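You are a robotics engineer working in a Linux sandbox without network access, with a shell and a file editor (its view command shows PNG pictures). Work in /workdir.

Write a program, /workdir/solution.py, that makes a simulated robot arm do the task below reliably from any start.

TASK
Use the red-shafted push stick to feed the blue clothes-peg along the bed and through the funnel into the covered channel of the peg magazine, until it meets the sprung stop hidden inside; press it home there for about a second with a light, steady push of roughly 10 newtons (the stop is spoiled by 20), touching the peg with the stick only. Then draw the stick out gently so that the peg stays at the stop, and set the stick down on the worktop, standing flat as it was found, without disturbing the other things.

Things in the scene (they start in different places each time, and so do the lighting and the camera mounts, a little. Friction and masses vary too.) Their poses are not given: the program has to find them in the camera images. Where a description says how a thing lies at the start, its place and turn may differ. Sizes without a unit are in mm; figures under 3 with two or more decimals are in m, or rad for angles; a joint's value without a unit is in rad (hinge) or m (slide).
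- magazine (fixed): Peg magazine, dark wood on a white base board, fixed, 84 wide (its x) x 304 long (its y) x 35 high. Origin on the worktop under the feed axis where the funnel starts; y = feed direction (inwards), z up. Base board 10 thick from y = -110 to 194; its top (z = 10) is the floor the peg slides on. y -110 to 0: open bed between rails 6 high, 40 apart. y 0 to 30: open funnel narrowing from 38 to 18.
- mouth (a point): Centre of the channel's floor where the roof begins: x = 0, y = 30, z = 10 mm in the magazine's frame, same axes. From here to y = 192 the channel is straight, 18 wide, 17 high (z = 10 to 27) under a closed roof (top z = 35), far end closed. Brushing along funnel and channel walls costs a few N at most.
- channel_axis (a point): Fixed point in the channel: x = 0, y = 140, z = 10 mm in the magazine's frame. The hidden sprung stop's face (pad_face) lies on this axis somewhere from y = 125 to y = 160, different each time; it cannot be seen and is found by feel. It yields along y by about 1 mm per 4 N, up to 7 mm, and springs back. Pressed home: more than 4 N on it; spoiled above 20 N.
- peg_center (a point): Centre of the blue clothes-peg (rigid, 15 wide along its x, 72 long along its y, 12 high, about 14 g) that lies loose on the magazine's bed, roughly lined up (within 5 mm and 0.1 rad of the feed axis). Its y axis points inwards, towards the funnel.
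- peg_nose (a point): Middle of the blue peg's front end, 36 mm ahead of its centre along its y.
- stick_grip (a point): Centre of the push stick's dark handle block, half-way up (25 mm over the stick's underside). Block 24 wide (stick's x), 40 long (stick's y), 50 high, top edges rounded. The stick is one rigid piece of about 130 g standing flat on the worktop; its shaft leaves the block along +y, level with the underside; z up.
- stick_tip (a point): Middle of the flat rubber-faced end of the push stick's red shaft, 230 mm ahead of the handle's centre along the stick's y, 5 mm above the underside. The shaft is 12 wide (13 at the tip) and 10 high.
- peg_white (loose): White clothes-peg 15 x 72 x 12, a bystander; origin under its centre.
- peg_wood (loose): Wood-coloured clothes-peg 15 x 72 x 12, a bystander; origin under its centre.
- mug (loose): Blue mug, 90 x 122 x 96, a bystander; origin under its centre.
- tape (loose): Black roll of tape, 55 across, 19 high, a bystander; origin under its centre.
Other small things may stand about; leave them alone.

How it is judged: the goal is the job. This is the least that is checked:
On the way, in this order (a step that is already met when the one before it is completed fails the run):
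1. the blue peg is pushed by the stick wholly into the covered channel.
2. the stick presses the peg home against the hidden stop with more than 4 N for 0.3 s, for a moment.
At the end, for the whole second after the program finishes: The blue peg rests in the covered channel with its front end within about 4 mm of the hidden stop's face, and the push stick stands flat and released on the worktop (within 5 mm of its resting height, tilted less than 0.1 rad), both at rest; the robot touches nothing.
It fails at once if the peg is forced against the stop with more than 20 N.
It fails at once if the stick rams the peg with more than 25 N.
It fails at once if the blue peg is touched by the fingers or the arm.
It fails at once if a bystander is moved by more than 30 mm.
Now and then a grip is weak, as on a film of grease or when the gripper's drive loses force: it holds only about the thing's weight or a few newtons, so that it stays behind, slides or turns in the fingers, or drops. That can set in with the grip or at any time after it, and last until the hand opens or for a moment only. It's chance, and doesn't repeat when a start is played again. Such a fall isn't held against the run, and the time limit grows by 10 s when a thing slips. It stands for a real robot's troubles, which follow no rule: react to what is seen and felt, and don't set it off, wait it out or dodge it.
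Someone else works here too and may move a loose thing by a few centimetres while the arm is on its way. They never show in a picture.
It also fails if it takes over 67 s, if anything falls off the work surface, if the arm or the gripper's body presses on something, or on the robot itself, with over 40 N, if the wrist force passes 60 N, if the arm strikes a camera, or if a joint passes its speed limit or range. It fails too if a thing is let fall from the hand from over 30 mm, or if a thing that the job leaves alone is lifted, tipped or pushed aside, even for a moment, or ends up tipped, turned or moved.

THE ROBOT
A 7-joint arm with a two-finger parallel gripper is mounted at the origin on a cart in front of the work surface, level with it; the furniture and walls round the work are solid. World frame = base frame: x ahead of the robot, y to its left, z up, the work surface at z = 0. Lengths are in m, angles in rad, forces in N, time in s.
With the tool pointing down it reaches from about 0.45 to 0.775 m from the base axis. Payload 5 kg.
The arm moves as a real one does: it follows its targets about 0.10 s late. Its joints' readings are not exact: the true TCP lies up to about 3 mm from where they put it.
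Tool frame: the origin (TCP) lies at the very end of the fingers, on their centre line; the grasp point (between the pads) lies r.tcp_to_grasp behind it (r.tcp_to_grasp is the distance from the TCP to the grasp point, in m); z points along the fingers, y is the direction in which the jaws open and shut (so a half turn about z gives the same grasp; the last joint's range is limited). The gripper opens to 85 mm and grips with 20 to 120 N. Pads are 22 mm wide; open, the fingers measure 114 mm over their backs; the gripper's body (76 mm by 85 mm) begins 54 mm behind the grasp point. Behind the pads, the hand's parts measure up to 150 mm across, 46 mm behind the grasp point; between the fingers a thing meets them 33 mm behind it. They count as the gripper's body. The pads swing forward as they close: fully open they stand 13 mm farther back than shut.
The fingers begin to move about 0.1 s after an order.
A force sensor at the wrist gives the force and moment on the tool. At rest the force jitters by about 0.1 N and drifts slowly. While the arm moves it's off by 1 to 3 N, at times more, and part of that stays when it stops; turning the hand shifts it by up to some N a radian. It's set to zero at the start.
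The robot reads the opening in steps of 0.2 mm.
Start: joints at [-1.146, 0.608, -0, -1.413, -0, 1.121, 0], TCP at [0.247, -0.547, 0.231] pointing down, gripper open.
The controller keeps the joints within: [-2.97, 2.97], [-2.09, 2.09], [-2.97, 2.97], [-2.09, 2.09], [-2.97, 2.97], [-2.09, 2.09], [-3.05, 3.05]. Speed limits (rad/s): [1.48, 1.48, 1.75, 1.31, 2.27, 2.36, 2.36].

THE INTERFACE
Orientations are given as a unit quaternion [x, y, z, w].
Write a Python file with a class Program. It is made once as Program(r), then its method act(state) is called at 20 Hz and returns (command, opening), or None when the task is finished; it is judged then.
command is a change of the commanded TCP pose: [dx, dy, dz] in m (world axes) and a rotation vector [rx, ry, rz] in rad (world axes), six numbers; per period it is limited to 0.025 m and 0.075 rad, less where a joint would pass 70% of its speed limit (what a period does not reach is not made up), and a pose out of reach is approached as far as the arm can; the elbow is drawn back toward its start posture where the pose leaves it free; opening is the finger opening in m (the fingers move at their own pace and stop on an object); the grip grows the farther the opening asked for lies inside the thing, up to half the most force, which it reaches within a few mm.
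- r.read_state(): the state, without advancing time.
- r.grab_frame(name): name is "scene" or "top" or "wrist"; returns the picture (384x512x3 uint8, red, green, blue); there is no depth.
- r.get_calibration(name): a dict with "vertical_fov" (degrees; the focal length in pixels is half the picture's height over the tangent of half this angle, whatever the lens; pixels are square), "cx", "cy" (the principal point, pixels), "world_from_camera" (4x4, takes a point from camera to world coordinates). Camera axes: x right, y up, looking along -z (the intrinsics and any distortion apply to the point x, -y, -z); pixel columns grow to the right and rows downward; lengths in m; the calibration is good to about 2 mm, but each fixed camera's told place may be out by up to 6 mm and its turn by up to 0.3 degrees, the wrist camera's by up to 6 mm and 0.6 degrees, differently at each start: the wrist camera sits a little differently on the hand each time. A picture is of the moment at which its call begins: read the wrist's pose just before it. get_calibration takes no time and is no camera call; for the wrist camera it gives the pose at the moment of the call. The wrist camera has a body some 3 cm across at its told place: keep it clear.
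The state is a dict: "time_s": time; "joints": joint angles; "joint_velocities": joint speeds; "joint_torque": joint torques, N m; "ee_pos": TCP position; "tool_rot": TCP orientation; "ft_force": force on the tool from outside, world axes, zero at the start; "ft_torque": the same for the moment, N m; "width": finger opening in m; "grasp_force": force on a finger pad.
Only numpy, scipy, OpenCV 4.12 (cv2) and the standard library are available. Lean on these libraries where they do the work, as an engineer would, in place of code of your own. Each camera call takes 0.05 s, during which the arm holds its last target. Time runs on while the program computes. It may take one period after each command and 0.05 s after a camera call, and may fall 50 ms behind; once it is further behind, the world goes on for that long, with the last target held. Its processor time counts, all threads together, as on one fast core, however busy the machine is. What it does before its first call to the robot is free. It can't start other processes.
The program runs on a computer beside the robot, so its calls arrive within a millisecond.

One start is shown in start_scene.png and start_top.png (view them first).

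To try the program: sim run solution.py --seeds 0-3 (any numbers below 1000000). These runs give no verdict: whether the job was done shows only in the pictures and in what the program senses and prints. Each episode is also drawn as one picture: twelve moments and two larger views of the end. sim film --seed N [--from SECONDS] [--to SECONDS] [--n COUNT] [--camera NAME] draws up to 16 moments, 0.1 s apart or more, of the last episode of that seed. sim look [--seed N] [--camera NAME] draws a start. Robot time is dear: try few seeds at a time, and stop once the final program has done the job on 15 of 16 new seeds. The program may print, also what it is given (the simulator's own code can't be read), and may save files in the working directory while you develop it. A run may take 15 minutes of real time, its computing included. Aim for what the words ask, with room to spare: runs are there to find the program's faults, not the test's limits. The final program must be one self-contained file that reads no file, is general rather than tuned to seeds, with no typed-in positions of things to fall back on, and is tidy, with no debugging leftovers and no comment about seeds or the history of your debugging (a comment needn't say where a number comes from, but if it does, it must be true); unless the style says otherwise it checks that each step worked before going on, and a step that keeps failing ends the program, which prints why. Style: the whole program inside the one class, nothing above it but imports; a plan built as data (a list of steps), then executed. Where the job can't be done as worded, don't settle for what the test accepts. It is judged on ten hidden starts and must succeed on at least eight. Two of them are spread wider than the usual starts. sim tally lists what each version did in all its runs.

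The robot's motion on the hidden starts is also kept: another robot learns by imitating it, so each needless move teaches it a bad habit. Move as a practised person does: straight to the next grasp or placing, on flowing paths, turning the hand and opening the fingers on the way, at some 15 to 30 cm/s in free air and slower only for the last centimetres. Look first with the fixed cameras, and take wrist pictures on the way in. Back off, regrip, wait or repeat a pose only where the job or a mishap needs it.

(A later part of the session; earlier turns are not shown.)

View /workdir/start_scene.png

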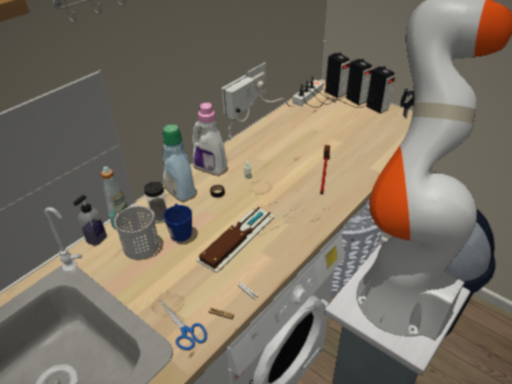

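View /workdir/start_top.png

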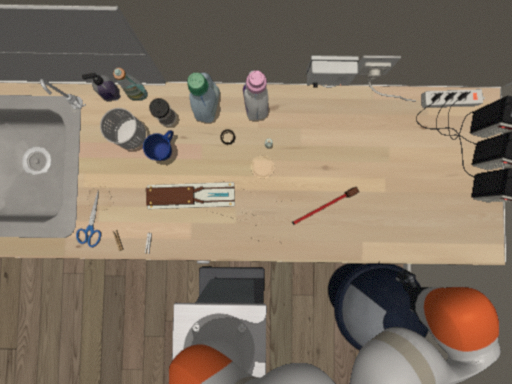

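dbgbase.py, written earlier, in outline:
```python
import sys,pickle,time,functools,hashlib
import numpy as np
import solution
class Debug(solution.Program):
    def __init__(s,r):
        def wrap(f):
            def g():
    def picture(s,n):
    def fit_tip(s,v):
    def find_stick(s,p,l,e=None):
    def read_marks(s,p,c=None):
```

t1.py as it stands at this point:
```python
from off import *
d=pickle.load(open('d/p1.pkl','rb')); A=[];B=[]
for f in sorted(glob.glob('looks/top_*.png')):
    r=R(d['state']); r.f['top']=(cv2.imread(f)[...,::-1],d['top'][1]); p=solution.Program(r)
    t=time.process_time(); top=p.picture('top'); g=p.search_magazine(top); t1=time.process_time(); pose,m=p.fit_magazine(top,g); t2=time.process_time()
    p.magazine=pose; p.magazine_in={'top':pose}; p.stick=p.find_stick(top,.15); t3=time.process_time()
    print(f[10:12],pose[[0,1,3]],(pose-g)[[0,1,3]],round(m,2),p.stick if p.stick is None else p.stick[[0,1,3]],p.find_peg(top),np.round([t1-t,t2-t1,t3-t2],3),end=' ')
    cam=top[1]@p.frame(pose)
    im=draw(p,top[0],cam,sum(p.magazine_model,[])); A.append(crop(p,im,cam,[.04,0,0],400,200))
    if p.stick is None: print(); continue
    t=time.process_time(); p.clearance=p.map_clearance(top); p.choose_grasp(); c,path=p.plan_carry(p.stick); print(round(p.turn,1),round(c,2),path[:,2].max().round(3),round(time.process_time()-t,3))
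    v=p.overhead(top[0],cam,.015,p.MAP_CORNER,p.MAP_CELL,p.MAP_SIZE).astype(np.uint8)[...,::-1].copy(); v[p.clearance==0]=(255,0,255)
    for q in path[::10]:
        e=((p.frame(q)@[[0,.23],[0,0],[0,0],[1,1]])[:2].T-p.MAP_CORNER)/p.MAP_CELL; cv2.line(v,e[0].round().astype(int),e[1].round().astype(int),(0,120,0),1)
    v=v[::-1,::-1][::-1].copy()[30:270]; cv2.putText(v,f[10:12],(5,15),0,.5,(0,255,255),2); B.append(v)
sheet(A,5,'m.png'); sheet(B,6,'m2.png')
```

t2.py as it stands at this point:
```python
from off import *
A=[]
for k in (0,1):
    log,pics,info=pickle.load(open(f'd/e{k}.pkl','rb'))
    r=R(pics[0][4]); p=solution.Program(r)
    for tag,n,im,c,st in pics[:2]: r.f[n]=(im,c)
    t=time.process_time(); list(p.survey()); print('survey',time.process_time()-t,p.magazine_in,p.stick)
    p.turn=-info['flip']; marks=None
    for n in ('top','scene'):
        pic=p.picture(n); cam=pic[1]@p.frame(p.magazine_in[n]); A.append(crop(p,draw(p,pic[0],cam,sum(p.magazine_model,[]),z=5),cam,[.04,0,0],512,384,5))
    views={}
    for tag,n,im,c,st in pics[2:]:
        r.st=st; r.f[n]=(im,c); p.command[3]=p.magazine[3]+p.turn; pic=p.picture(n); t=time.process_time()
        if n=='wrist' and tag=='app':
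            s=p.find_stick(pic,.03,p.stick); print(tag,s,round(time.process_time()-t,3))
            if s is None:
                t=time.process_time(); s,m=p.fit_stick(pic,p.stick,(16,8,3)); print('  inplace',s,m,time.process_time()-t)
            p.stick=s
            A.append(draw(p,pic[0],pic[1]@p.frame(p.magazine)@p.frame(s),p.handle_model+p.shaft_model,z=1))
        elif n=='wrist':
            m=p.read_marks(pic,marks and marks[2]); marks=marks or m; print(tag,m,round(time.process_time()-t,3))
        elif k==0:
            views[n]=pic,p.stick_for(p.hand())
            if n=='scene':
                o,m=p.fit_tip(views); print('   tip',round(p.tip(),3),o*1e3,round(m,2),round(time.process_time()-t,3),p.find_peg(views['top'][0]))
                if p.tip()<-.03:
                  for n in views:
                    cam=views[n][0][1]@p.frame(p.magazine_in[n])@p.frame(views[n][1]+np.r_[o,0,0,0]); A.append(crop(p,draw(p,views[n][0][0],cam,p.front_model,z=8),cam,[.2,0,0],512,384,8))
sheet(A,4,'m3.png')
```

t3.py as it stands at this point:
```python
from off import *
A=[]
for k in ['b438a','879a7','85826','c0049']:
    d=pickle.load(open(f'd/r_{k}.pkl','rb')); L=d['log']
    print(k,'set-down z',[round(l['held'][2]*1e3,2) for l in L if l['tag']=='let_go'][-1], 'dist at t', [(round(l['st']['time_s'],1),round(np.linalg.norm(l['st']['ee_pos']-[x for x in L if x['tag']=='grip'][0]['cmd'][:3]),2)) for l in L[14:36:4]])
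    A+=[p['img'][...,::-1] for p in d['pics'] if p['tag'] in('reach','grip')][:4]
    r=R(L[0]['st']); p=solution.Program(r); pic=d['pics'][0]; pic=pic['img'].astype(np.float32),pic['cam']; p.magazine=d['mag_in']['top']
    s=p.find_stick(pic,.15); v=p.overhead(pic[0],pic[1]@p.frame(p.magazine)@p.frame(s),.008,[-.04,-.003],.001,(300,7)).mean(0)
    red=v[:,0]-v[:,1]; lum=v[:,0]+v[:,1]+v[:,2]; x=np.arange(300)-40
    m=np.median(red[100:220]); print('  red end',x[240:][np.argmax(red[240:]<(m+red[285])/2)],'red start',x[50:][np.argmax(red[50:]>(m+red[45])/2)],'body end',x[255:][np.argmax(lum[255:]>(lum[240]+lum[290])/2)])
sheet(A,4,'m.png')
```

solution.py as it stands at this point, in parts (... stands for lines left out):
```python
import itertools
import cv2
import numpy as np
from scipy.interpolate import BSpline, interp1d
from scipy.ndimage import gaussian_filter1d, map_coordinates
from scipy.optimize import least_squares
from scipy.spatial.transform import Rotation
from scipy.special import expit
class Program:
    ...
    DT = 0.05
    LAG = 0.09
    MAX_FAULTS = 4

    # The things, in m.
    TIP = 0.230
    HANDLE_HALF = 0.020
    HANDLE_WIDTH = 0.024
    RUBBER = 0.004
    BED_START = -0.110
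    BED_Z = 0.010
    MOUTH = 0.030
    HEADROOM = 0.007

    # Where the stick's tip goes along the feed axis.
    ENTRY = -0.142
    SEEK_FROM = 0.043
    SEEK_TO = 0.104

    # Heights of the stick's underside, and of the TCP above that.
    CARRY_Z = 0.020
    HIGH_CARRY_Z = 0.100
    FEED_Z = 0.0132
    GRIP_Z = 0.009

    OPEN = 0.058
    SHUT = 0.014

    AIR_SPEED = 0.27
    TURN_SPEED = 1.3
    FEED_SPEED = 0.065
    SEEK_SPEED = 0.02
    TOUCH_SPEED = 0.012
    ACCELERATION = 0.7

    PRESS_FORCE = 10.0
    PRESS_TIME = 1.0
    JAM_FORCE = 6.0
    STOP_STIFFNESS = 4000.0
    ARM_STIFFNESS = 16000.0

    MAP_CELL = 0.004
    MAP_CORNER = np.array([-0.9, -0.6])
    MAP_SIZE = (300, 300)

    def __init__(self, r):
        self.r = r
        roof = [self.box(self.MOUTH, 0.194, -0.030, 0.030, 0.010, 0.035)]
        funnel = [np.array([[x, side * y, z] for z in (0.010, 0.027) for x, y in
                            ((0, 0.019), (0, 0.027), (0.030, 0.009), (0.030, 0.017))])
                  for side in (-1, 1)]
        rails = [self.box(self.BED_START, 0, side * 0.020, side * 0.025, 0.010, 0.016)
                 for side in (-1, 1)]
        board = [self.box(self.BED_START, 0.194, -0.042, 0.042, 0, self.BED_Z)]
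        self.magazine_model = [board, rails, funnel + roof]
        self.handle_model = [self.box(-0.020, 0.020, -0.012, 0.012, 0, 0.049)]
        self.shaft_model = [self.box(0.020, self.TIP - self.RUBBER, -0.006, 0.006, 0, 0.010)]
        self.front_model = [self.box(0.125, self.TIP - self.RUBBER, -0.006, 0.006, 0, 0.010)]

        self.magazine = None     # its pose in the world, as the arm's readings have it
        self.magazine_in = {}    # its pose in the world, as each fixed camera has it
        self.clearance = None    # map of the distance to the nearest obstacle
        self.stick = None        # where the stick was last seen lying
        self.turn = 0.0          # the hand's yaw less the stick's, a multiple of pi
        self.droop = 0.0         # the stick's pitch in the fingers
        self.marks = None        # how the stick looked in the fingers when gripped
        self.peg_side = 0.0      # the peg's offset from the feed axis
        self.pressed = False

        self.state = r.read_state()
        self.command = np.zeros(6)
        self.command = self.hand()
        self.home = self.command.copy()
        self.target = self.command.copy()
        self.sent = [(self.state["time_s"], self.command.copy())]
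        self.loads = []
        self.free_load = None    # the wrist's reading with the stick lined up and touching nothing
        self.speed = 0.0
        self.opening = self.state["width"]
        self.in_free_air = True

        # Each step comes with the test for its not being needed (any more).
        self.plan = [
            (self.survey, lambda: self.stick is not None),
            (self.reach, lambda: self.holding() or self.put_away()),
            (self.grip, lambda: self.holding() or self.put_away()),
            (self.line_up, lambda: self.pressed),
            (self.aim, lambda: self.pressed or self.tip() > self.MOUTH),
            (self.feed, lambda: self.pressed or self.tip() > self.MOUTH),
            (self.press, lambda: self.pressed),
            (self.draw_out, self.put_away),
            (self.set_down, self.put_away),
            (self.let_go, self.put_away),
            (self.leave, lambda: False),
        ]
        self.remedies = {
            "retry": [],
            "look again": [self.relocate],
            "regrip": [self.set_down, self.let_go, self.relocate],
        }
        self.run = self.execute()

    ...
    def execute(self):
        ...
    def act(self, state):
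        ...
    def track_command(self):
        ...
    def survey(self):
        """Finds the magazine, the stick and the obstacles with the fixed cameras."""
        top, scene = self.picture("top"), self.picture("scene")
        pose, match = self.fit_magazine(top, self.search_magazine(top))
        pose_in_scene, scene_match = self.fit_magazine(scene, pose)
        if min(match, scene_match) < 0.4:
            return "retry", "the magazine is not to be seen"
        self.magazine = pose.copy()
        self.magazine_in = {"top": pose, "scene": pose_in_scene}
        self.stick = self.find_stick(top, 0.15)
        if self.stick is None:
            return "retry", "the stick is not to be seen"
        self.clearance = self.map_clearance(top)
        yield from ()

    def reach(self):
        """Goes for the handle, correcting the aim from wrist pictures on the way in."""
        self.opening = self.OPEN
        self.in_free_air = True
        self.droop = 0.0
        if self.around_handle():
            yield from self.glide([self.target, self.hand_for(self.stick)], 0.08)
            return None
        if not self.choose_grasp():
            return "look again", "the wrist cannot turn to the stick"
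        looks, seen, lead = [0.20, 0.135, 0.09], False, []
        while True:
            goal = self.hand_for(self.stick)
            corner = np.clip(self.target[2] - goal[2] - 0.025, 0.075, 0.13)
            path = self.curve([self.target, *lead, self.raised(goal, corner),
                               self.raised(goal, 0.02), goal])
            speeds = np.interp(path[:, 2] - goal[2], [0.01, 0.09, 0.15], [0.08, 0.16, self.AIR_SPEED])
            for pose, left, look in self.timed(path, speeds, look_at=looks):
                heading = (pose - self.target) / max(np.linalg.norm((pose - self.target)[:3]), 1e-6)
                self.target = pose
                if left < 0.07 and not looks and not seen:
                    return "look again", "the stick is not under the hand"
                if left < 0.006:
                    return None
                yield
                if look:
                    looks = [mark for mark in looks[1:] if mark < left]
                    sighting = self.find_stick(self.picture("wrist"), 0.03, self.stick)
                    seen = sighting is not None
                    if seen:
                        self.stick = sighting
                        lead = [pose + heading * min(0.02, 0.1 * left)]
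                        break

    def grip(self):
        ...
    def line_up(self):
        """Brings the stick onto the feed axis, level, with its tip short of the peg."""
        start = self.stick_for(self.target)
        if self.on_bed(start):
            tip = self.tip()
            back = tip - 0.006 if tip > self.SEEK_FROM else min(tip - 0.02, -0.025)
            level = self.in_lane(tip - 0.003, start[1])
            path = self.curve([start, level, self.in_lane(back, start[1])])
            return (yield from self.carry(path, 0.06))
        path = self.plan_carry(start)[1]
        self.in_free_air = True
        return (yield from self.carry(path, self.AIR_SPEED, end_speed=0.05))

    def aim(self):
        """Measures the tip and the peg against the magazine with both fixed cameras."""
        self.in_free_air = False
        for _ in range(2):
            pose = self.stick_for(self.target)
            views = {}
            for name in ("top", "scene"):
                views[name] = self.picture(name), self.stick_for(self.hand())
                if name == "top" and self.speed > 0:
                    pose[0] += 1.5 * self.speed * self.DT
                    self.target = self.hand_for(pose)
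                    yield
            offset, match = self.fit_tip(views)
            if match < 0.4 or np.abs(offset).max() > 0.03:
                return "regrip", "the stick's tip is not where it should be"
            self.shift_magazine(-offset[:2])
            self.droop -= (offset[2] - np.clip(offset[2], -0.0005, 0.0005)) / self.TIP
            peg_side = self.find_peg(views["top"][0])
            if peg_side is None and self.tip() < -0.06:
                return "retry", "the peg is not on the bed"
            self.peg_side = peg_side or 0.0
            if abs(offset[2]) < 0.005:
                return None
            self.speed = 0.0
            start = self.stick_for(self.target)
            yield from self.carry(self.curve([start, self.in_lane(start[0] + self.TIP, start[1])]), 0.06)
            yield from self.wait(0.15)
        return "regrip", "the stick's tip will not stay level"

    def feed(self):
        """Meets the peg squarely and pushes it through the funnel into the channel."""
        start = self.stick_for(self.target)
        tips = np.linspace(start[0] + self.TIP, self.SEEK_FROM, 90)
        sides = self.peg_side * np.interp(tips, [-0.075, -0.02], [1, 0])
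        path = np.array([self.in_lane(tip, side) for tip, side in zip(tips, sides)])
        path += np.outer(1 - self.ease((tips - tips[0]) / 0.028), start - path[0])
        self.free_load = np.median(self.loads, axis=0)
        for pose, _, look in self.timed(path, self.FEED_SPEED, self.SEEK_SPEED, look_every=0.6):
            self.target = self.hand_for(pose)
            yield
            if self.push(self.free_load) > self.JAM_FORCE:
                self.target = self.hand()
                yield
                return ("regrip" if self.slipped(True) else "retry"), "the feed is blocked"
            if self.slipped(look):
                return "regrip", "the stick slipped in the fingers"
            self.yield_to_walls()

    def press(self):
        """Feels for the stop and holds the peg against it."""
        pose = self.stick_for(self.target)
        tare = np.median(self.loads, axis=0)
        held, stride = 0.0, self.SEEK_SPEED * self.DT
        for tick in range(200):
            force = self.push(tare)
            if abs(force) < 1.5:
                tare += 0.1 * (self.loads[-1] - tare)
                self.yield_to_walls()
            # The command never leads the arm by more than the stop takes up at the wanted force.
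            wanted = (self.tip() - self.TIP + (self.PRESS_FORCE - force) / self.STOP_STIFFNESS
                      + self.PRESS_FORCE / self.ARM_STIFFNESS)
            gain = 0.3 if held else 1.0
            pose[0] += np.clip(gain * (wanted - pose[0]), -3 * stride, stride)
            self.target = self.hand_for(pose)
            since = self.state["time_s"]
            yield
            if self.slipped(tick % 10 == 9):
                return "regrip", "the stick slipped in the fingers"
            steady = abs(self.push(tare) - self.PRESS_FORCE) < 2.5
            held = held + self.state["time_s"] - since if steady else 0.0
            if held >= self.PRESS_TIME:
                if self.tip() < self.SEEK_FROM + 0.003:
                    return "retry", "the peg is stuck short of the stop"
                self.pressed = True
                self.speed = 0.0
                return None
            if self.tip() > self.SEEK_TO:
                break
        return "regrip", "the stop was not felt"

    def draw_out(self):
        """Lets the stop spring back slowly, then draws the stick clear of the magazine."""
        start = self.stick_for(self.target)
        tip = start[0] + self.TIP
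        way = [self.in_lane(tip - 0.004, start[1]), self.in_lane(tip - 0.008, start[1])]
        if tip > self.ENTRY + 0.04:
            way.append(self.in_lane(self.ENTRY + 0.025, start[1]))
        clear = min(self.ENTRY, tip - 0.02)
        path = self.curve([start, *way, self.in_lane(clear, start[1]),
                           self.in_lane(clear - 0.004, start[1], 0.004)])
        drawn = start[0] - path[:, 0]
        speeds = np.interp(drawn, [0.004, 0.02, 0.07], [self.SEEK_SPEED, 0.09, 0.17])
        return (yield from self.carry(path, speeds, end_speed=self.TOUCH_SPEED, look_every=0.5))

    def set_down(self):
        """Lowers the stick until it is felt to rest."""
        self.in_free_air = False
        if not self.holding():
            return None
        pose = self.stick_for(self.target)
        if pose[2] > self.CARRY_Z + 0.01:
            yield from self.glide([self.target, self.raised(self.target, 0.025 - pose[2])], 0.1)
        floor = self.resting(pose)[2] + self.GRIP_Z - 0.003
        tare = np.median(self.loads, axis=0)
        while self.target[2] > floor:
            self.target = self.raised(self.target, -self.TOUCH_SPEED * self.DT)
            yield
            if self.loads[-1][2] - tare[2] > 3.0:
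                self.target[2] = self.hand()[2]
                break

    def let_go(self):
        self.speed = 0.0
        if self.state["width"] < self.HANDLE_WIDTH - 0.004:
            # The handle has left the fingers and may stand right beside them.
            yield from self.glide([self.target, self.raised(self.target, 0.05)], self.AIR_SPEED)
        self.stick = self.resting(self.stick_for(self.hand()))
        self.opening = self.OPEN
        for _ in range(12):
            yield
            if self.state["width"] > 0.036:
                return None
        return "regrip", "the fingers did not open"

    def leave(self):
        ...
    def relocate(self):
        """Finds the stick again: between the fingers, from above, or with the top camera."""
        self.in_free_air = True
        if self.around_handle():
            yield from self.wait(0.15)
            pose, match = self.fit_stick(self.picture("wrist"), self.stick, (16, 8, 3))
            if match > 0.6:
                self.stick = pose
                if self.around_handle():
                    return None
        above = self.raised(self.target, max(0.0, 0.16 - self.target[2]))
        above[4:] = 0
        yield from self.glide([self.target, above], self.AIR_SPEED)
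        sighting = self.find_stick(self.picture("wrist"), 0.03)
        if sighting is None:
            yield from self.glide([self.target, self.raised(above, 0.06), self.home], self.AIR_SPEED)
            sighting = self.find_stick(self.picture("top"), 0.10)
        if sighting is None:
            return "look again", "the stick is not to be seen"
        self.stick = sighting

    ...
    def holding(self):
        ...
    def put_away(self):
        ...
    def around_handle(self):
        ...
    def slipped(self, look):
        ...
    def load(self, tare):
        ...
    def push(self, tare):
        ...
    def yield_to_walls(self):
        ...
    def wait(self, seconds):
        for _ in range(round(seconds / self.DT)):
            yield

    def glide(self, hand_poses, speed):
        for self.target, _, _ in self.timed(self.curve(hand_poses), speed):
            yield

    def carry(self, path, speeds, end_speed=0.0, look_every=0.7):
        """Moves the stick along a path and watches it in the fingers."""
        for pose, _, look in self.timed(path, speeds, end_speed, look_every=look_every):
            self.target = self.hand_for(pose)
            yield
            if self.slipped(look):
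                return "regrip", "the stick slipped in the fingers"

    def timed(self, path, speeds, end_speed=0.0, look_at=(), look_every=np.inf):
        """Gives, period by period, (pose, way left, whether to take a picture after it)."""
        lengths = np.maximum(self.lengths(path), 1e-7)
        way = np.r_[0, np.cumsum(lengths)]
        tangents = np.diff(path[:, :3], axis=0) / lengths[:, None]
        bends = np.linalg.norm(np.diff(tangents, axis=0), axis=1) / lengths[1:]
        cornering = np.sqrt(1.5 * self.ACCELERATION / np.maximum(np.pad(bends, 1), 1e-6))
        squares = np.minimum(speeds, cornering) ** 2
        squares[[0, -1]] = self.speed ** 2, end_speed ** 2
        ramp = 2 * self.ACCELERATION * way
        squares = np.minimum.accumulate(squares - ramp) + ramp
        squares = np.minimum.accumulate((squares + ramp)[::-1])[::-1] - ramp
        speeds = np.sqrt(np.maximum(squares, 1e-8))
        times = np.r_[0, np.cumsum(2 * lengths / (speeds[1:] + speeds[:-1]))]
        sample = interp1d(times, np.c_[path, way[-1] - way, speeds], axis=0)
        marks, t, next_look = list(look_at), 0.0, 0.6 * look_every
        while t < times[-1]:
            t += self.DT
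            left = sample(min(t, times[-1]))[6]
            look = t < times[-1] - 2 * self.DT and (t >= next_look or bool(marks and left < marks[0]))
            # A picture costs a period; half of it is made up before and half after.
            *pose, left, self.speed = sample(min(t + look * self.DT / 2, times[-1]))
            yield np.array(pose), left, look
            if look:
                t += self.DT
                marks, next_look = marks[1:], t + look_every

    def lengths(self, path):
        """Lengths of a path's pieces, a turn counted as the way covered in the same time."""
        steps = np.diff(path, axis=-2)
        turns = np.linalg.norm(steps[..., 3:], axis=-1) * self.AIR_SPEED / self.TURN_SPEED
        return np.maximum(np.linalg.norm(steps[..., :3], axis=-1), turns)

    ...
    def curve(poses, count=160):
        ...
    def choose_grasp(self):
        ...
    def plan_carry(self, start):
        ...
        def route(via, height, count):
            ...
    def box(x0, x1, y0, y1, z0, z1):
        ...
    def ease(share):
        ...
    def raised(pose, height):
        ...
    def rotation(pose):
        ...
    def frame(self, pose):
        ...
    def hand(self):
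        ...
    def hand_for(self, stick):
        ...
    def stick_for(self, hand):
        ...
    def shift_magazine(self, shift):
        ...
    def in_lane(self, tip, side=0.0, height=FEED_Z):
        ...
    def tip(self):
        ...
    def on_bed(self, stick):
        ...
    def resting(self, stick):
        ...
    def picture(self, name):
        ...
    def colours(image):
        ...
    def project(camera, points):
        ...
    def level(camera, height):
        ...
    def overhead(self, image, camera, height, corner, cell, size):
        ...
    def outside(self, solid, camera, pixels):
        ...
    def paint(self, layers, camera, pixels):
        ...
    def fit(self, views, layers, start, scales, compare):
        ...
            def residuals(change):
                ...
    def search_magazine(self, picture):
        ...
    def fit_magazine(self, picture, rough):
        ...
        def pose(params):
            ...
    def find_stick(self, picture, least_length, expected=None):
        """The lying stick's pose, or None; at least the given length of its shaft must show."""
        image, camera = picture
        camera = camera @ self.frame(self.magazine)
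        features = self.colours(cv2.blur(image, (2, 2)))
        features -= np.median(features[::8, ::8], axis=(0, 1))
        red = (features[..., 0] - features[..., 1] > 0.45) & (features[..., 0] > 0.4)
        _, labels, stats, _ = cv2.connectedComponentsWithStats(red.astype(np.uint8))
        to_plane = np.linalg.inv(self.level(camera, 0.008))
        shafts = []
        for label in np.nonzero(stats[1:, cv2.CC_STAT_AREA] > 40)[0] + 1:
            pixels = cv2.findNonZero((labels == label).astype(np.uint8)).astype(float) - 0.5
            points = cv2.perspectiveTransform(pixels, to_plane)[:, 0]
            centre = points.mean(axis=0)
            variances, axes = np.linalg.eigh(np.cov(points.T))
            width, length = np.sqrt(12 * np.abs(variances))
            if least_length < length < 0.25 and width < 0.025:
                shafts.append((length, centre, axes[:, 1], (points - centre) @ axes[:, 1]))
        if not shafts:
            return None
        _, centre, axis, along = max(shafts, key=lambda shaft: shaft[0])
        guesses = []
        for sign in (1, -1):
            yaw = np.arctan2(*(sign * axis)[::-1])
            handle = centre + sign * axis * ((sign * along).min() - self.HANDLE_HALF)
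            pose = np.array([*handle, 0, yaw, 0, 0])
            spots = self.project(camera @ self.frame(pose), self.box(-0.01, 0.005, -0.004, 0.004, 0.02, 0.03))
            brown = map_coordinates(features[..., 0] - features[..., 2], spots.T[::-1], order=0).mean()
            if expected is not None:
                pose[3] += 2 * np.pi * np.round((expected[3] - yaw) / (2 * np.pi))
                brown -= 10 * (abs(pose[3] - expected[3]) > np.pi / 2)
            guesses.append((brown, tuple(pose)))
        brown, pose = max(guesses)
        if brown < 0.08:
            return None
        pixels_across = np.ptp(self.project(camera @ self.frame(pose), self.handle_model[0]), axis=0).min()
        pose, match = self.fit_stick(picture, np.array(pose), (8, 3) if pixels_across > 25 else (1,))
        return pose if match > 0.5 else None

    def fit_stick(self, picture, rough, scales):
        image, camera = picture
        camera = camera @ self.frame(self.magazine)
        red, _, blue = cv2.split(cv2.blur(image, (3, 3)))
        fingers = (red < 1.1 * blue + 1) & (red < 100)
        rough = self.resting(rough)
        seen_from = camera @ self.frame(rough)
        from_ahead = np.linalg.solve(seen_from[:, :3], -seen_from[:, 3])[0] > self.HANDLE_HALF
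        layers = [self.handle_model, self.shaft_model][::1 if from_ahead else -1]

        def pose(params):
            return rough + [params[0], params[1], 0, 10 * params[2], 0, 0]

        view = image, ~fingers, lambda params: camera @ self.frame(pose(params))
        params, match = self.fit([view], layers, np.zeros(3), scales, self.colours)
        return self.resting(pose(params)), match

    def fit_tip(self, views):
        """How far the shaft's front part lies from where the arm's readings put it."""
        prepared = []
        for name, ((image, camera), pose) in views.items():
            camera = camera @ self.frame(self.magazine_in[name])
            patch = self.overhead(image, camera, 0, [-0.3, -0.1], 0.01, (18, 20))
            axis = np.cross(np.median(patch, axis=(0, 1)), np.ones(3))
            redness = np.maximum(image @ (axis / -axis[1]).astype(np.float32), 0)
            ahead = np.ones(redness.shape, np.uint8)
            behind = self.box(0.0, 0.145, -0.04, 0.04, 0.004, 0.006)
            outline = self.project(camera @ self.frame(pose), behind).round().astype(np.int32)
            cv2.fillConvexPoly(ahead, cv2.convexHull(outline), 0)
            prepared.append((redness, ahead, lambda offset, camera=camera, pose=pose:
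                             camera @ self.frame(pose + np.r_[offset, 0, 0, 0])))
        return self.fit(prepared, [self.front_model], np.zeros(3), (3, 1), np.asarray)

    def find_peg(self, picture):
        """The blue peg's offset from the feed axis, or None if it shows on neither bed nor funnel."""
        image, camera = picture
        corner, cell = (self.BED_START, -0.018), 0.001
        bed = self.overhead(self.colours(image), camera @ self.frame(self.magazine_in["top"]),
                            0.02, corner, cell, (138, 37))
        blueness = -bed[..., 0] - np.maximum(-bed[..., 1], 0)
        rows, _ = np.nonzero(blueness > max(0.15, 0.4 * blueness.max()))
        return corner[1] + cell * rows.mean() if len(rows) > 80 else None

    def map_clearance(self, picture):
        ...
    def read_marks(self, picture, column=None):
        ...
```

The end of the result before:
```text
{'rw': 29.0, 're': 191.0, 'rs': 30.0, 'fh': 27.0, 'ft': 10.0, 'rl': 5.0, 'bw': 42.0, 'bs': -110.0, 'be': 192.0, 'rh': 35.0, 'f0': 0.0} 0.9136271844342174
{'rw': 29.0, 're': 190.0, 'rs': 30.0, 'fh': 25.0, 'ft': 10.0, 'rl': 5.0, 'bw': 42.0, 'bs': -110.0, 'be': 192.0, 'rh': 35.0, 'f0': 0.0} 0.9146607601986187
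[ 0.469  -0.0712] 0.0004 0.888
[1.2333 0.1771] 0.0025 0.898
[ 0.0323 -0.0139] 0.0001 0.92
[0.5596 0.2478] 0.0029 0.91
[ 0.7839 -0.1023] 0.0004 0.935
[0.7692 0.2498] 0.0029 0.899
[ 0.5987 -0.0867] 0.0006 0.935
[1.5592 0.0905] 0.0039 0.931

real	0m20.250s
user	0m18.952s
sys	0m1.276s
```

```bash
cd /workdir; python3 - <<'E'
s=open('solution.py').read()
def rep(a,b,n=1):
    global s
    assert s.count(a)==n,(a,s.count(a)); s=s.replace(a,b)
def body(start,end,new):
    global s
    a=s.index(start); b=s.index(end,a); s=s[:a]+new+s[b:]
rep("RUBBER = 0.004","RUBBER = 0.006")
rep("self.box(self.MOUTH, 0.194, -0.030, 0.030, 0.010, 0.035)","self.box(self.MOUTH, 0.190, -0.029, 0.029, 0.010, 0.035)")
rep("(0, 0.027), (0.030, 0.009), (0.030, 0.017)","(0, 0.029), (0.030, 0.009), (0.030, 0.019)")
rep("self.BED_START, 0.194,","self.BED_START, 0.193,")
rep("SEEK_FROM = 0.043","SEEK_FROM = 0.040")
rep("    TOUCH_SPEED = 0.012\n","    LOWER_SPEED = 0.010\n    TOUCH_SPEED = 0.003\n")
rep("ARM_STIFFNESS = 16000.0","ARM_STIFFNESS = 13000.0")
rep("""        self.clearance = None ""","""        self.worktop_in = {}     # the worktop's colour in each fixed camera
        self.clearance = None """)
rep("""        self.stick = self.find_stick(top, 0.15)
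""","""        for name, (image, camera) in (("top", top), ("scene", scene)):
            patch = self.overhead(image, camera @ self.frame(pose), 0, [-0.3, -0.1], 0.01, (18, 20))
            self.worktop_in[name] = np.median(patch, axis=(0, 1))
        self.stick = self.find_stick(top, 0.15)
""")
rep("""            patch = self.overhead(image, camera, 0, [-0.3, -0.1], 0.01, (18, 20))
            axis = np.cross(np.median(patch, axis=(0, 1)), np.ones(3))
""","""            # Along this colour axis the worktop, the board and their shadows all come to zero.
            axis = np.cross(self.worktop_in[name], np.ones(3))
""")
body("        looks, seen, lead =","    def grip(","""        goal = self.hand_for(self.stick)
        corner = np.clip(self.target[2] - goal[2] - 0.025, 0.075, 0.13)
        path = self.curve([self.target, self.raised(goal, corner), self.raised(goal, 0.02), goal])
        for mark in (0.15, 0.092, 0.006):
            speeds = np.interp(path[:, 2] - goal[2], [0.01, 0.09, 0.15], [0.08, 0.16, self.AIR_SPEED])
            for self.target, left, _ in self.timed(path, speeds):
                yield
                if left < mark:
                    break
            if left < 0.006:
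                return None
            sighting = self.find_stick(self.picture("wrist"), 0.03, self.stick)
            if sighting is not None:
                self.stick = sighting
            elif mark < 0.1:
                return "look again", "the stick is not under the hand"
            # The rest of the way bends over to the handle before the fingers get down to it.
            way = np.r_[np.cumsum(self.lengths(path)[::-1])[::-1], 0]
            rest = way < left - 0.001
            bend = self.ease((left - way[rest]) / max(left - 0.05, 0.025))
            path = np.vstack([self.target, path[rest] + np.outer(bend, self.hand_for(self.stick) - path[-1])])

""")
rep("look_at=(), ","")
body("        marks, t, next_look =","    def lengths(","""        t, next_look = 0.0, 0.6 * look_every
        while t < times[-1]:
            t += self.DT
            look = next_look <= t < times[-1] - 2 * self.DT
            # A picture costs a period; half of it is made up before and half after.
            *pose, left, self.speed = sample(min(t + look * self.DT / 2, times[-1]))
            yield np.array(pose), left, look
            if look:
                t += self.DT
                next_look = t + look_every

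""")
body("        if self.on_bed(start):\n            tip = self.tip()","        path = self.plan_carry(start)[1]","""        if self.on_bed(start) and abs(start[1]) < 0.015:
            tip = self.tip()
            back = tip - 0.006 if tip > self.SEEK_FROM else min(tip - 0.02, -0.025)
            path = self.curve([start, self.in_lane(tip - 0.003), self.in_lane(back)])
            return (yield from self.carry(path, self.SEEK_SPEED if tip > self.SEEK_FROM else 0.08))
""")
rep("            self.droop -= (offset[2] - np.clip(offset[2], -0.0005, 0.0005)) / self.TIP\n",
"""            # For the first millimetres of height the arm's readings are better than the cameras.
            self.droop -= (offset[2] - np.clip(0.6 * offset[2], -0.0015, 0.0015)) / self.TIP
""")
body("            force = self.push(tare)\n","            self.target = self.hand_for(pose)\n            since","""            if self.push(tare) < 1.5:
                tare = np.median(self.loads, axis=0)
                self.yield_to_walls()
            lacking = (self.PRESS_FORCE - self.push(tare)) / self.STOP_STIFFNESS
            # The command never leads the arm by more than the stop takes up at the wanted force.
            wanted = self.tip() - self.TIP + lacking + self.PRESS_FORCE / self.ARM_STIFFNESS
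            pose[0] += np.clip(0.2 * lacking if held else wanted - pose[0], -3 * stride, stride)
""")
rep("- self.PRESS_FORCE) < 2.5","- self.PRESS_FORCE) < 2.0")
rep("self.SEEK_FROM + 0.003","self.SEEK_FROM + 0.004")
body("        way = [self.in_lane(tip - 0.004","        drawn =","""        way = [self.in_lane(tip - 0.004), self.in_lane(tip - 0.008)]
        if tip > self.ENTRY + 0.04:
            way.append(self.in_lane(self.ENTRY + 0.025))
        clear = min(self.ENTRY, tip - 0.02)
        path = self.curve([start, *way, self.in_lane(clear), self.in_lane(clear - 0.004, 0, 0.003)])
""")
rep("end_speed=self.TOUCH_SPEED, look_every=0.5","look_every=0.5")
body("        floor = self.resting(pose)","    def let_go(","""        rest = self.resting(pose)[2] + self.GRIP_Z
        if self.on_bed(pose):
            rest = self.BED_Z + self.GRIP_Z
        while self.target[2] > rest - 0.0015:
            speed = self.LOWER_SPEED if self.target[2] > rest + 0.0021 else self.TOUCH_SPEED
            self.target = self.raised(self.target, -speed * self.DT)
            yield
            if self.loads[-1][2] - np.median(self.loads, axis=0)[2] > 3.0:
                self.target[2] = self.hand()[2]
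                break

""")
rep("""        rest = self.resting(pose)[2] + self.GRIP_Z
        if self.on_bed(pose):
            rest = self.BED_Z + self.GRIP_Z
""","""        rest = self.GRIP_Z + (self.BED_Z if self.on_bed(pose) else 0.0)
""")
body("            pose, match = self.fit_stick(self.picture(\"wrist\"), self.stick, (16","        above =","""            sighting = self.fit_stick(self.picture("wrist"), self.stick, (16, 8, 3))
            if sighting is not None:
                self.stick = sighting
                if self.around_handle():
                    return None
""")
rep("""        if not shafts:
            return None
""","""        if not shafts:
            return None if expected is None else self.fit_stick(picture, expected, (16, 8, 3))
""")
rep("""        pose, match = self.fit_stick(picture, np.array(pose), (8, 3) if pixels_across > 25 else (1,))
        return pose if match > 0.5 else None
""","""        return self.fit_stick(picture, np.array(pose), (8, 3) if pixels_across > 25 else (1,))
""")
rep("""        return self.resting(pose(params)), match
""","""        found = pose(params)
        if self.on_bed(found) and abs(found[1]) < 0.01 and abs(found[3]) < 0.06:
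            # The feed axis is known better than the wrist camera can tell.
            found[[1, 3]] = 0
        return self.resting(found) if match > 0.55 else None
""")
rep("""    def fit_stick(self, picture, rough, scales):
""","""    def fit_stick(self, picture, rough, scales):
        \"\"\"Refines a rough pose of the lying stick; None if the picture does not bear it out.\"\"\"
""")
rep("""        blueness = -bed[..., 0] - np.maximum(-bed[..., 1], 0)
""","""        blueness = np.median(bed[..., 0]) - bed[..., 0]
""")
open('solution.py','w').write(s)
t=open('t2.py').read().replace("s,m=p.fit_stick(pic,p.stick,(16,8,3)); print('  inplace',s,m,","s=p.fit_stick(pic,p.stick,(16,8,3)); print('  inplace',s,"); open('t2.py','w').write(t)
E
cat > dbg.py <<'E'
import sys; sys.path.insert(0,'/workdir')
from dbgbase import *
class Program(Debug): pass
E
OMP_NUM_THREADS=1 python3 t1.py | awk '{print $1}' | wc -l;  OMP_NUM_THREADS=1 python3 t1.py | grep -c None; sim run dbg.py --seeds 25,26,34,41 2>&1 | cut -c1-900
```

```text
36
0
seed 25: ran (16.84 s, 0.24 s of it while the program computed)
  peaks (forces smoothed over 0.04 s; joint_speed as a share of its limit): {'wrist_N': 10.16, 'joint_speed': 0.6}
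  printed:
    The peg is pressed home and the stick is set down.
    5a6de turn 0.0 tip at press 59.7 survey@0.0 [seen] reach@0.1 [[ 7.7 -8.2 -7.3]] [[-1.9 -0.1 -1.7]] grip@3.5 <215,36> line_up@3.9 <-0.0,-0.4> <-0.3,-0.1> <-0.2,-0.2> aim@6.5 [tip [-2.8  5.6  2.2] 0.96] feed@6.6 <-0.2,-0.2> <-0.2,-0.2> <-0.2,-0.3> <-0.2,-0.4> press@9.5 <-0.0,-0.1> <0.0,-0.1> <0.1,-0.1> <0.0,-0.1> draw_out@11.8 <-0.0,-0.1> <-0.0,-0.3> <-0.2,-0.4> set_down@13.7 let_go@14.5 leave@14.7 [[ -0.7   3.6 -22.5]]
seed 26: ran (17.91 s, 0.21 s of it while the program computed)
  peaks (forces smoothed over 0.04 s; joint_speed as a share of its limit): {'wrist_N': 10.09, 'joint_speed': 0.62}
  printed:
    The peg is pressed home and the stick is set down.
    57a19 turn 0.0 tip at press 71.3 survey@0.0 [seen] reach@0.1 [[  4.7 -13.2 -16.3]] [[-2.5  2.2  4.1]] grip@3.5 <209,36> line_up@3.9 <0.0,-0.0> <0.2,0.2> <0.2,-0.1> <-0.0,0.2> aim@7.1 [tip [ 9.5  7.8 -0.9] 0.96] feed@7.2 <-0.0,0.1> <-0.0,0.2> <-0.0,0.1> <-0.0,0.1> press@9.9 <-0.0,-0.2> <0.0,-0.4> <-0.0,-0.3> <0.1,-0.2> <0.1,-0.2> draw_out@12.8 <-0.0,-0.4> <-0.0,0.1> <-0.0,0.1> set_down@14.8 let_go@15.6 leave@15.8 [[  0.2   0.6 -15.6]]
seed 34: ran (16.01 s, 0.21 s of it while the program computed)
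  peaks (forces smoothed over 0.04 s; joint_speed as a share of its limit): {'wrist_N': 10.13, 'joint_speed': 0.7}
  printed:
    The peg is pressed home and the stick is set down.
    20eca turn 0.0 tip at press 53.8 survey@0.0 [seen] reach@0.1 [[10.8 -4.3 -7.1]] [[ 0.2 -0.1 -4. ]] grip@3.1 <212,35> line_up@3.5 <-0.1,0.1> <0.1,0.0> <-0.4,-0.2> aim@6.3 [tip [-3.6  6.5  0.4] 0.95] feed@6.4 <-0.5,-0.2> <-0.5,-0.2> <-0.5,-0.2> <-0.5,-0.1> press@9.3 <-0.5,-0.1> <-0.5,-0.1> <-0.5,-0.1> draw_out@11.2 <-0.5,-0.2> <-0.5,-0.0> <-0.5,-0.2> set_down@13.1 let_go@13.7 leave@13.9 [[ 0.8  1.3 -7.3]]
seed 41: ran (17.26 s, 0.21 s of it while the program computed)
  peaks (forces smoothed over 0.04 s; joint_speed as a share of its limit): {'wrist_N': 10.32, 'joint_speed': 0.48}; upsets: ['stick was moved 15 mm at 1.8 s']
  printed:
    The peg is pressed home and the stick is set down.
    2eb92 turn -3.1 tip at press 64.2 survey@0.0 [seen] reach@0.1 [[-17.4  -7.6  -7.2]] [[ 0.7  0.5 -0.2]] grip@3.7 <206,0> line_up@4.1 <0.0,0.0> <0.1,0.0> <0.2,0.0> aim@6.8 [tip [0.1 6.7 2.7] 0.97] feed@6.9 <0.1,0.0> <0.1,0.0> <0.1,0.0> <0.0,0.0> press@9.7 <0.0,0.0> <0.0,0.0> <-0.1,0.0> <-0.1,0.0> draw_out@12.2 <0.0,0.0> <0.1,0.0> <0.0,0.0> set_down@14.2 let_go@14.9 leave@15.1 [[-0.5  1.3 -5.6]]
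seed 25 drawn, picture: /workdir/pics/film_12_25.png
seed 26 drawn, picture: /workdir/pics/film_12_26.png
seed 34 drawn, picture: /workdir/pics/film_12_34.png
seed 41 drawn, picture: /workdir/pics/film_12_41.png
4 run
```

```bash
cd /workdir; cat > plot.py <<'E'
import pickle,sys,numpy as np,cv2
from scipy.spatial.transform import Rotation as Rot
rows=[]
for k in sys.argv[1:]:
    d=pickle.load(open(f'd/r_{k}.pkl','rb')); L=d['log']; t=np.array([l['st']['time_s'] for l in L]); P=np.array([l['st']['ee_pos'] for l in L])
    v=np.r_[0,np.linalg.norm(np.diff(P,axis=0),axis=1)/np.diff(t)]; Rr=Rot.from_quat([l['st']['tool_rot'] for l in L]); w=np.r_[0,(Rr[1:]*Rr[:-1].inv()).magnitude()/np.diff(t)]
    M=Rot.from_euler('z',-L[-1]['mag'][3]); F=M.apply([l['st']['ft_force'] for l in L]); T=M.apply([l['st']['ft_torque'] for l in L])
    im=np.full((330,1900,3),255,np.uint8); sx=1540/max(t[-1],16)
    for y,c in ((v/.35,(0,0,0)),(w/1.75,(200,0,0)),(P[:,2]/.25,(0,150,0)),(-F[:,0]/20,(0,0,255)),(T[:,2]/.23/20,(200,0,200)),(F[:,2]/20,(0,180,230))):
        cv2.polylines(im,[np.c_[t*sx,270-250*y].astype(np.int32)],False,c,1,cv2.LINE_AA)
    last=''
    for i,l in enumerate(L):
        if l['tag']!=last: last=l['tag']; x=int(t[i]*sx); cv2.line(im,(x,0),(x,330),(200,200,200)); cv2.putText(im,last,(x,12+12*(i%3)),0,.4,(0,0,0))
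    cv2.line(im,(0,145),(1540,145),(220,220,220))
    cv2.polylines(im,[np.c_[1560+(0.05-P[:,1])*480,320-(P[:,0]-.2)*480].astype(np.int32)],False,(0,0,0),1,cv2.LINE_AA)
    A=[l for l in L if l['tag']=='feed']; B=[l for l in L if l['tag']=='press']
    if A and B: print(k,'yield lateral %.1f droop %.1f'%(M.apply(B[-1]['mag'][:3]-A[0]['mag'][:3])[1]*1e3,(B[-1]['droop']-A[0]['droop'])*230))
    rows.append(im)
cv2.imwrite('m.png',np.vstack(rows))
E
python3 plot.py 5a6de 57a19 20eca 2eb92
```

View /workdir/m.png

```text
5a6de yield lateral 0.0 droop 0.0
57a19 yield lateral 0.0 droop 0.0
20eca yield lateral 0.0 droop 0.0
2eb92 yield lateral 0.0 droop 0.0
```

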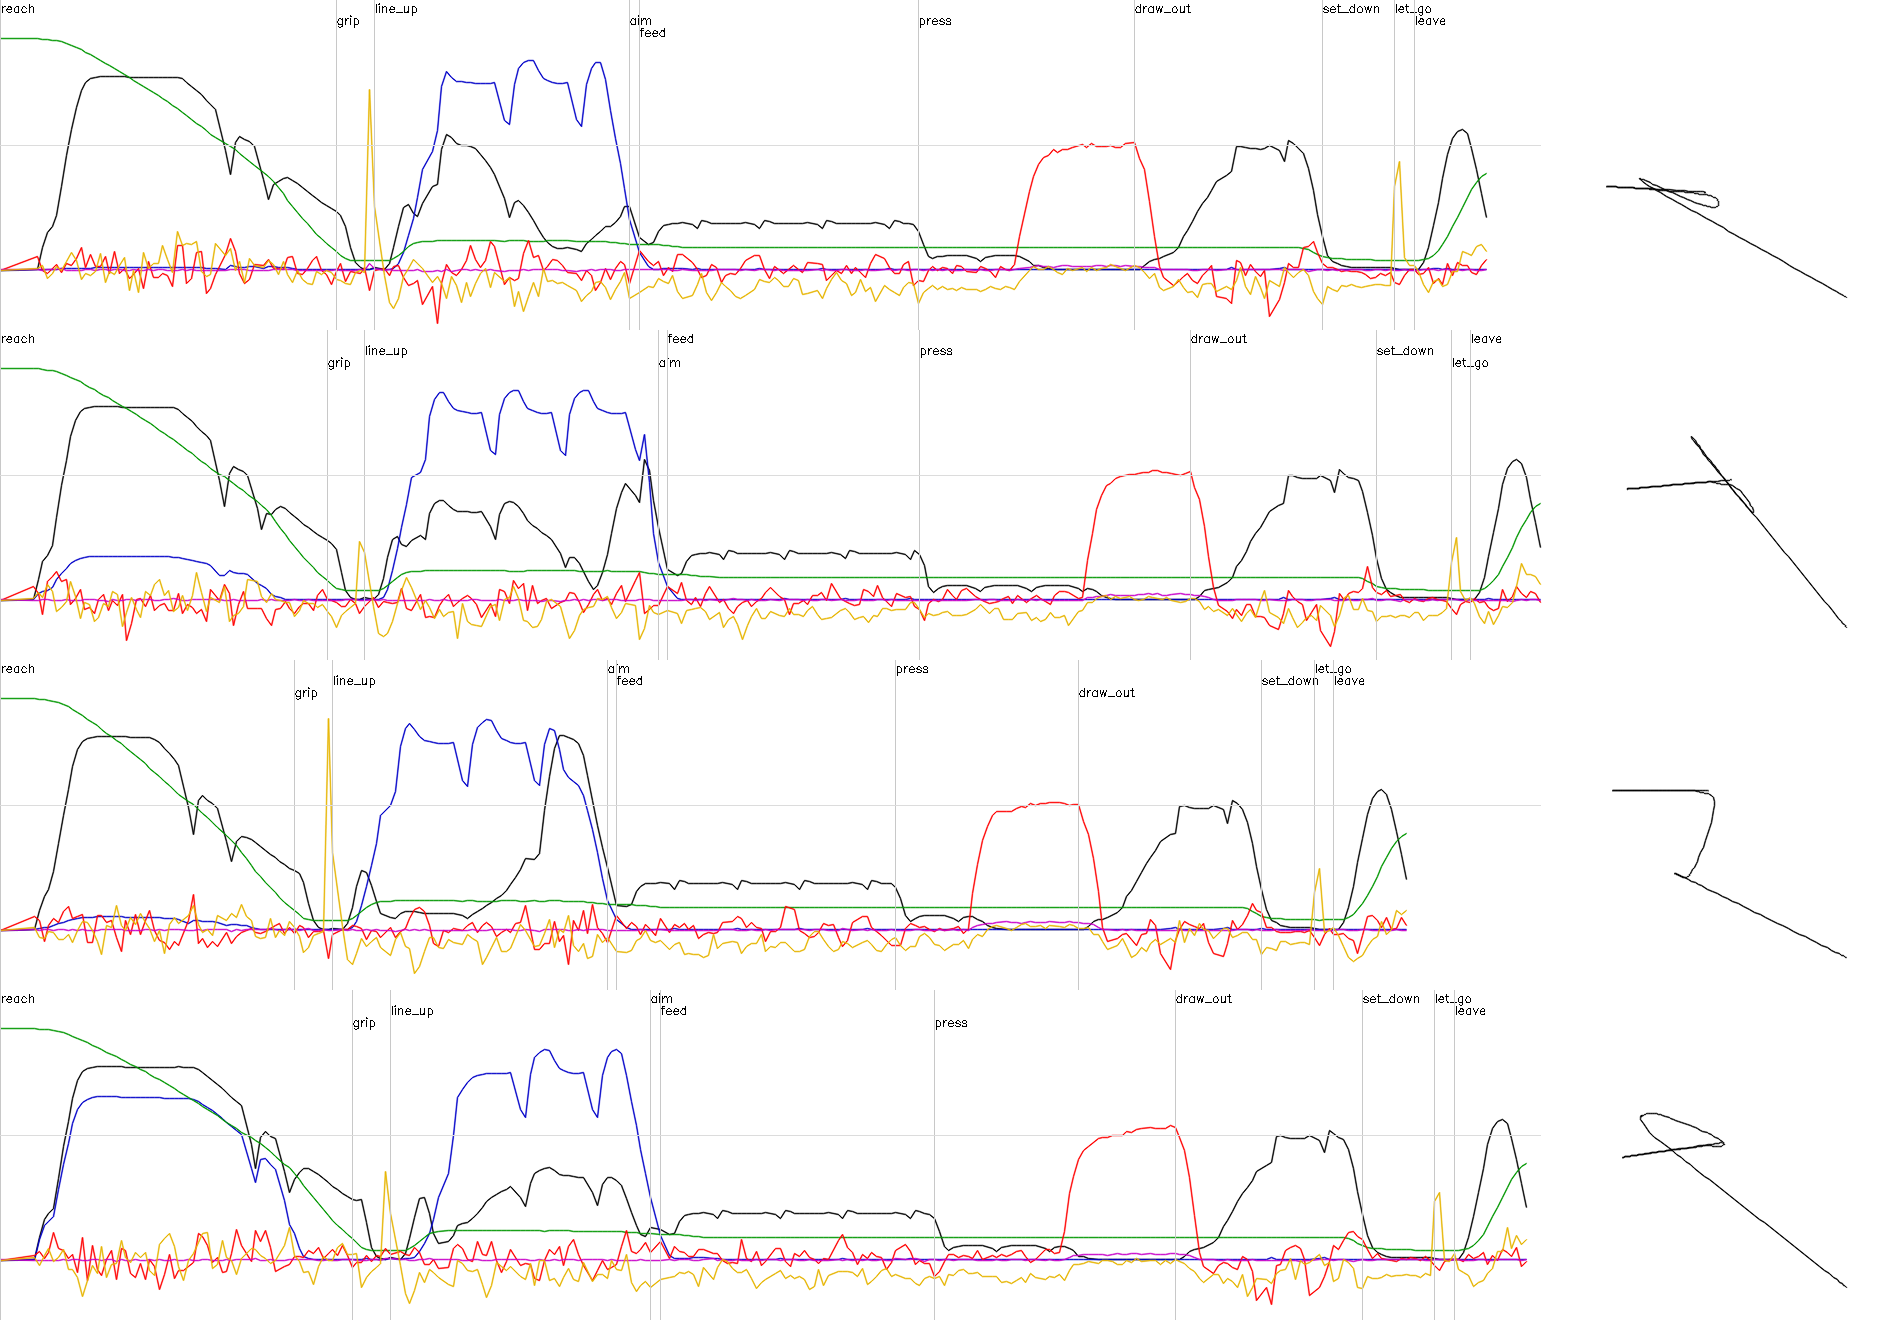

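```bash
cd /workdir; python3 - <<'E'
s=open('solution.py').read()
def rep(a,b,n=1):
    global s
    assert s.count(a)==n,(a,s.count(a)); s=s.replace(a,b)
rep("TURN_SPEED = 1.3","TURN_SPEED = 1.2")
rep("look_every=0.7","look_every=0.8")
rep("""            if match < 0.4 or np.abs(offset).max() > 0.03:
""","""            off_level = abs(offset[2]) > 0.005
            if match < 0.4 or np.abs(offset).max() > 0.03 or self.slipped(off_level):
""")
rep("if abs(offset[2]) < 0.005:","if not off_level:")
open('solution.py','w').write(s)
E
cat > weak.py <<'E'
from dbgbase import *
class Weak(Debug):
    CASE=None  # tag, delay, pad force, duration
    t0=None; done=False; op=.0236
    def act(s,st):
        tag,delay,f,dur=s.CASE
        if s.t0 is None and s.tag==tag: s.t0=st['time_s']+delay
        on=s.t0 is not None and not s.done and s.t0<=st['time_s']
        g=st['grasp_force']
        if on: st=dict(st,grasp_force=59.)
        s.spoof=on
        out=super().act(st)
        if on and out is not None:
            if out[1]>.03 or st['time_s']>s.t0+dur+.3: s.done=True
            elif st['time_s']<s.t0+dur:
                if st['time_s']>s.t0+.2: s.op+=np.clip(1.5e-5*(g-f),-4e-5,8e-5)
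                s.G=getattr(s,'G',[])+[round(g,1)]; out=out[0],s.op
        if out is None: print(s.CASE,s.t0,getattr(s,'G',[])[::3][:25],s.op)
        return out
    def picture(s,n):
        p=super().picture(n)
        if s.spoof: s.state=dict(s.state,grasp_force=59.)
        return p
E
mk(){ printf "import sys; sys.path.insert(0,'/workdir')\nfrom weak import *\nclass Program(Weak):\n    CASE=$2\n" > $1.py; }
mk wa "('feed',0.5,1.5,99)"; mk wb "('line_up',0.6,1.5,99)"; sim run wa.py --seeds 1 | cut -c1-1200; sim run wb.py --seeds 2 | cut -c1-1200
```

```text
seed 1: ran (21.42 s, 0.17 s of it while the program computed)
  peaks (forces smoothed over 0.04 s; joint_speed as a share of its limit): {'wrist_N': 10.28, 'joint_speed': 0.51}
  printed:
    8.7 s, feed: the stick slipped in the fingers; regrip.
    The peg is pressed home and the stick is set down.
    ab485 turn -3.1 tip at press 66.5 survey@0.0 [seen] reach@0.1 [[-10.    1.4  -4.5]] [[ 0.7 -0.8  1.8]] grip@3.6 <210,0> line_up@4.0 <-0.0,0.0> <0.0,0.0> <-0.3,0.0> aim@6.8 [tip [2.7 7.7 1.6] 0.96] feed@6.9 <-0.3,0.0> <-0.2,0.0> <-56.4,0.0> set_down@8.7 let_go@10.0 relocate@10.2 reach@10.3 grip@10.9 <207,0> line_up@11.3 aim@11.8 [tip [-2.2 -2.3  0.9] 0.94] feed@11.9 <-0.8,0.0> <-0.4,0.0> <-0.4,0.0> press@13.8 <-0.4,0.0> <-0.4,0.0> <-0.8,0.0> <-0.8,0.0> draw_out@16.3 <-0.4,0.0> <-0.4,0.0> <-0.4,0.0> set_down@18.3 let_go@19.1 leave@19.3 [[-0.6 -3.1 -0.1]]
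    ('feed', 0.5, 1.5, 99) 7.5167 [58.5, 58.5, 29.7, 21.1, 10.2, 0.0, 0.0, 0.0, 0.0, 0.0, 0.0, 0.0, 0.1, 0.1, 0.1, 0.2] 0.023671802441699898
seed 1 drawn, picture: /workdir/pics/film_13_1.png
1 run
seed 2: ran (21.6 s, 0.2 s of it while the program computed)
  peaks (forces smoothed over 0.04 s; joint_speed as a share of its limit): {'wrist_N': 10.21, 'joint_speed': 0.51}; upsets: ['stick was moved 19 mm at 1.6 s']
  printed:
    5.2 s, aim: the stick's tip is not where it should be; regrip.
    The peg is pressed home and the stick is set down.
    60c39 turn 0.0 tip at press 80.2 survey@0.0 [seen] reach@0.1 [[-11.4  -9.8  -5. ]] [[  0.2  -0.8 -10.3]] grip@3.0 <213,35> line_up@3.4 <-0.0,0.1> <0.0,-0.0> aim@5.1 [tip [  2.8  -4.1 -14.9] 0.96] <4.0,-3.9> set_down@5.2 let_go@7.8 relocate@8.1 reach@8.2 grip@8.6 <207,35> line_up@8.9 <0.0,-0.1> aim@10.2 [tip [9.3 0.3 0.8] 0.96] feed@10.3 <0.0,-0.1> <0.0,0.0> <0.0,0.0> <-0.0,-0.1> press@13.0 <-0.0,-0.1> <0.0,-0.1> <0.0,0.0> <0.0,0.0> <0.2,-0.1> <0.3,0.0> draw_out@16.4 <0.1,-0.0> <0.0,0.3> <-0.0,0.0> set_down@18.4 let_go@19.2 leave@19.4 [[ 0.9 -1.7  1. ]]
    ('line_up', 0.6, 1.5, 99) 4.1 [58.5, 58.5, 29.3, 20.5, 9.5, 0.0, 0.3, 0.1, 0.4, 1.0, 1.1, 1.2, 1.2, 1.3, 1.4, 1.5, 1.5, 1.6, 1.5, 1.5, 1.5, 1.5, 1.5, 1.5] 0.02405482708343362
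seed 2 drawn, picture: /workdir/pics/film_14_2.png
1 run
```

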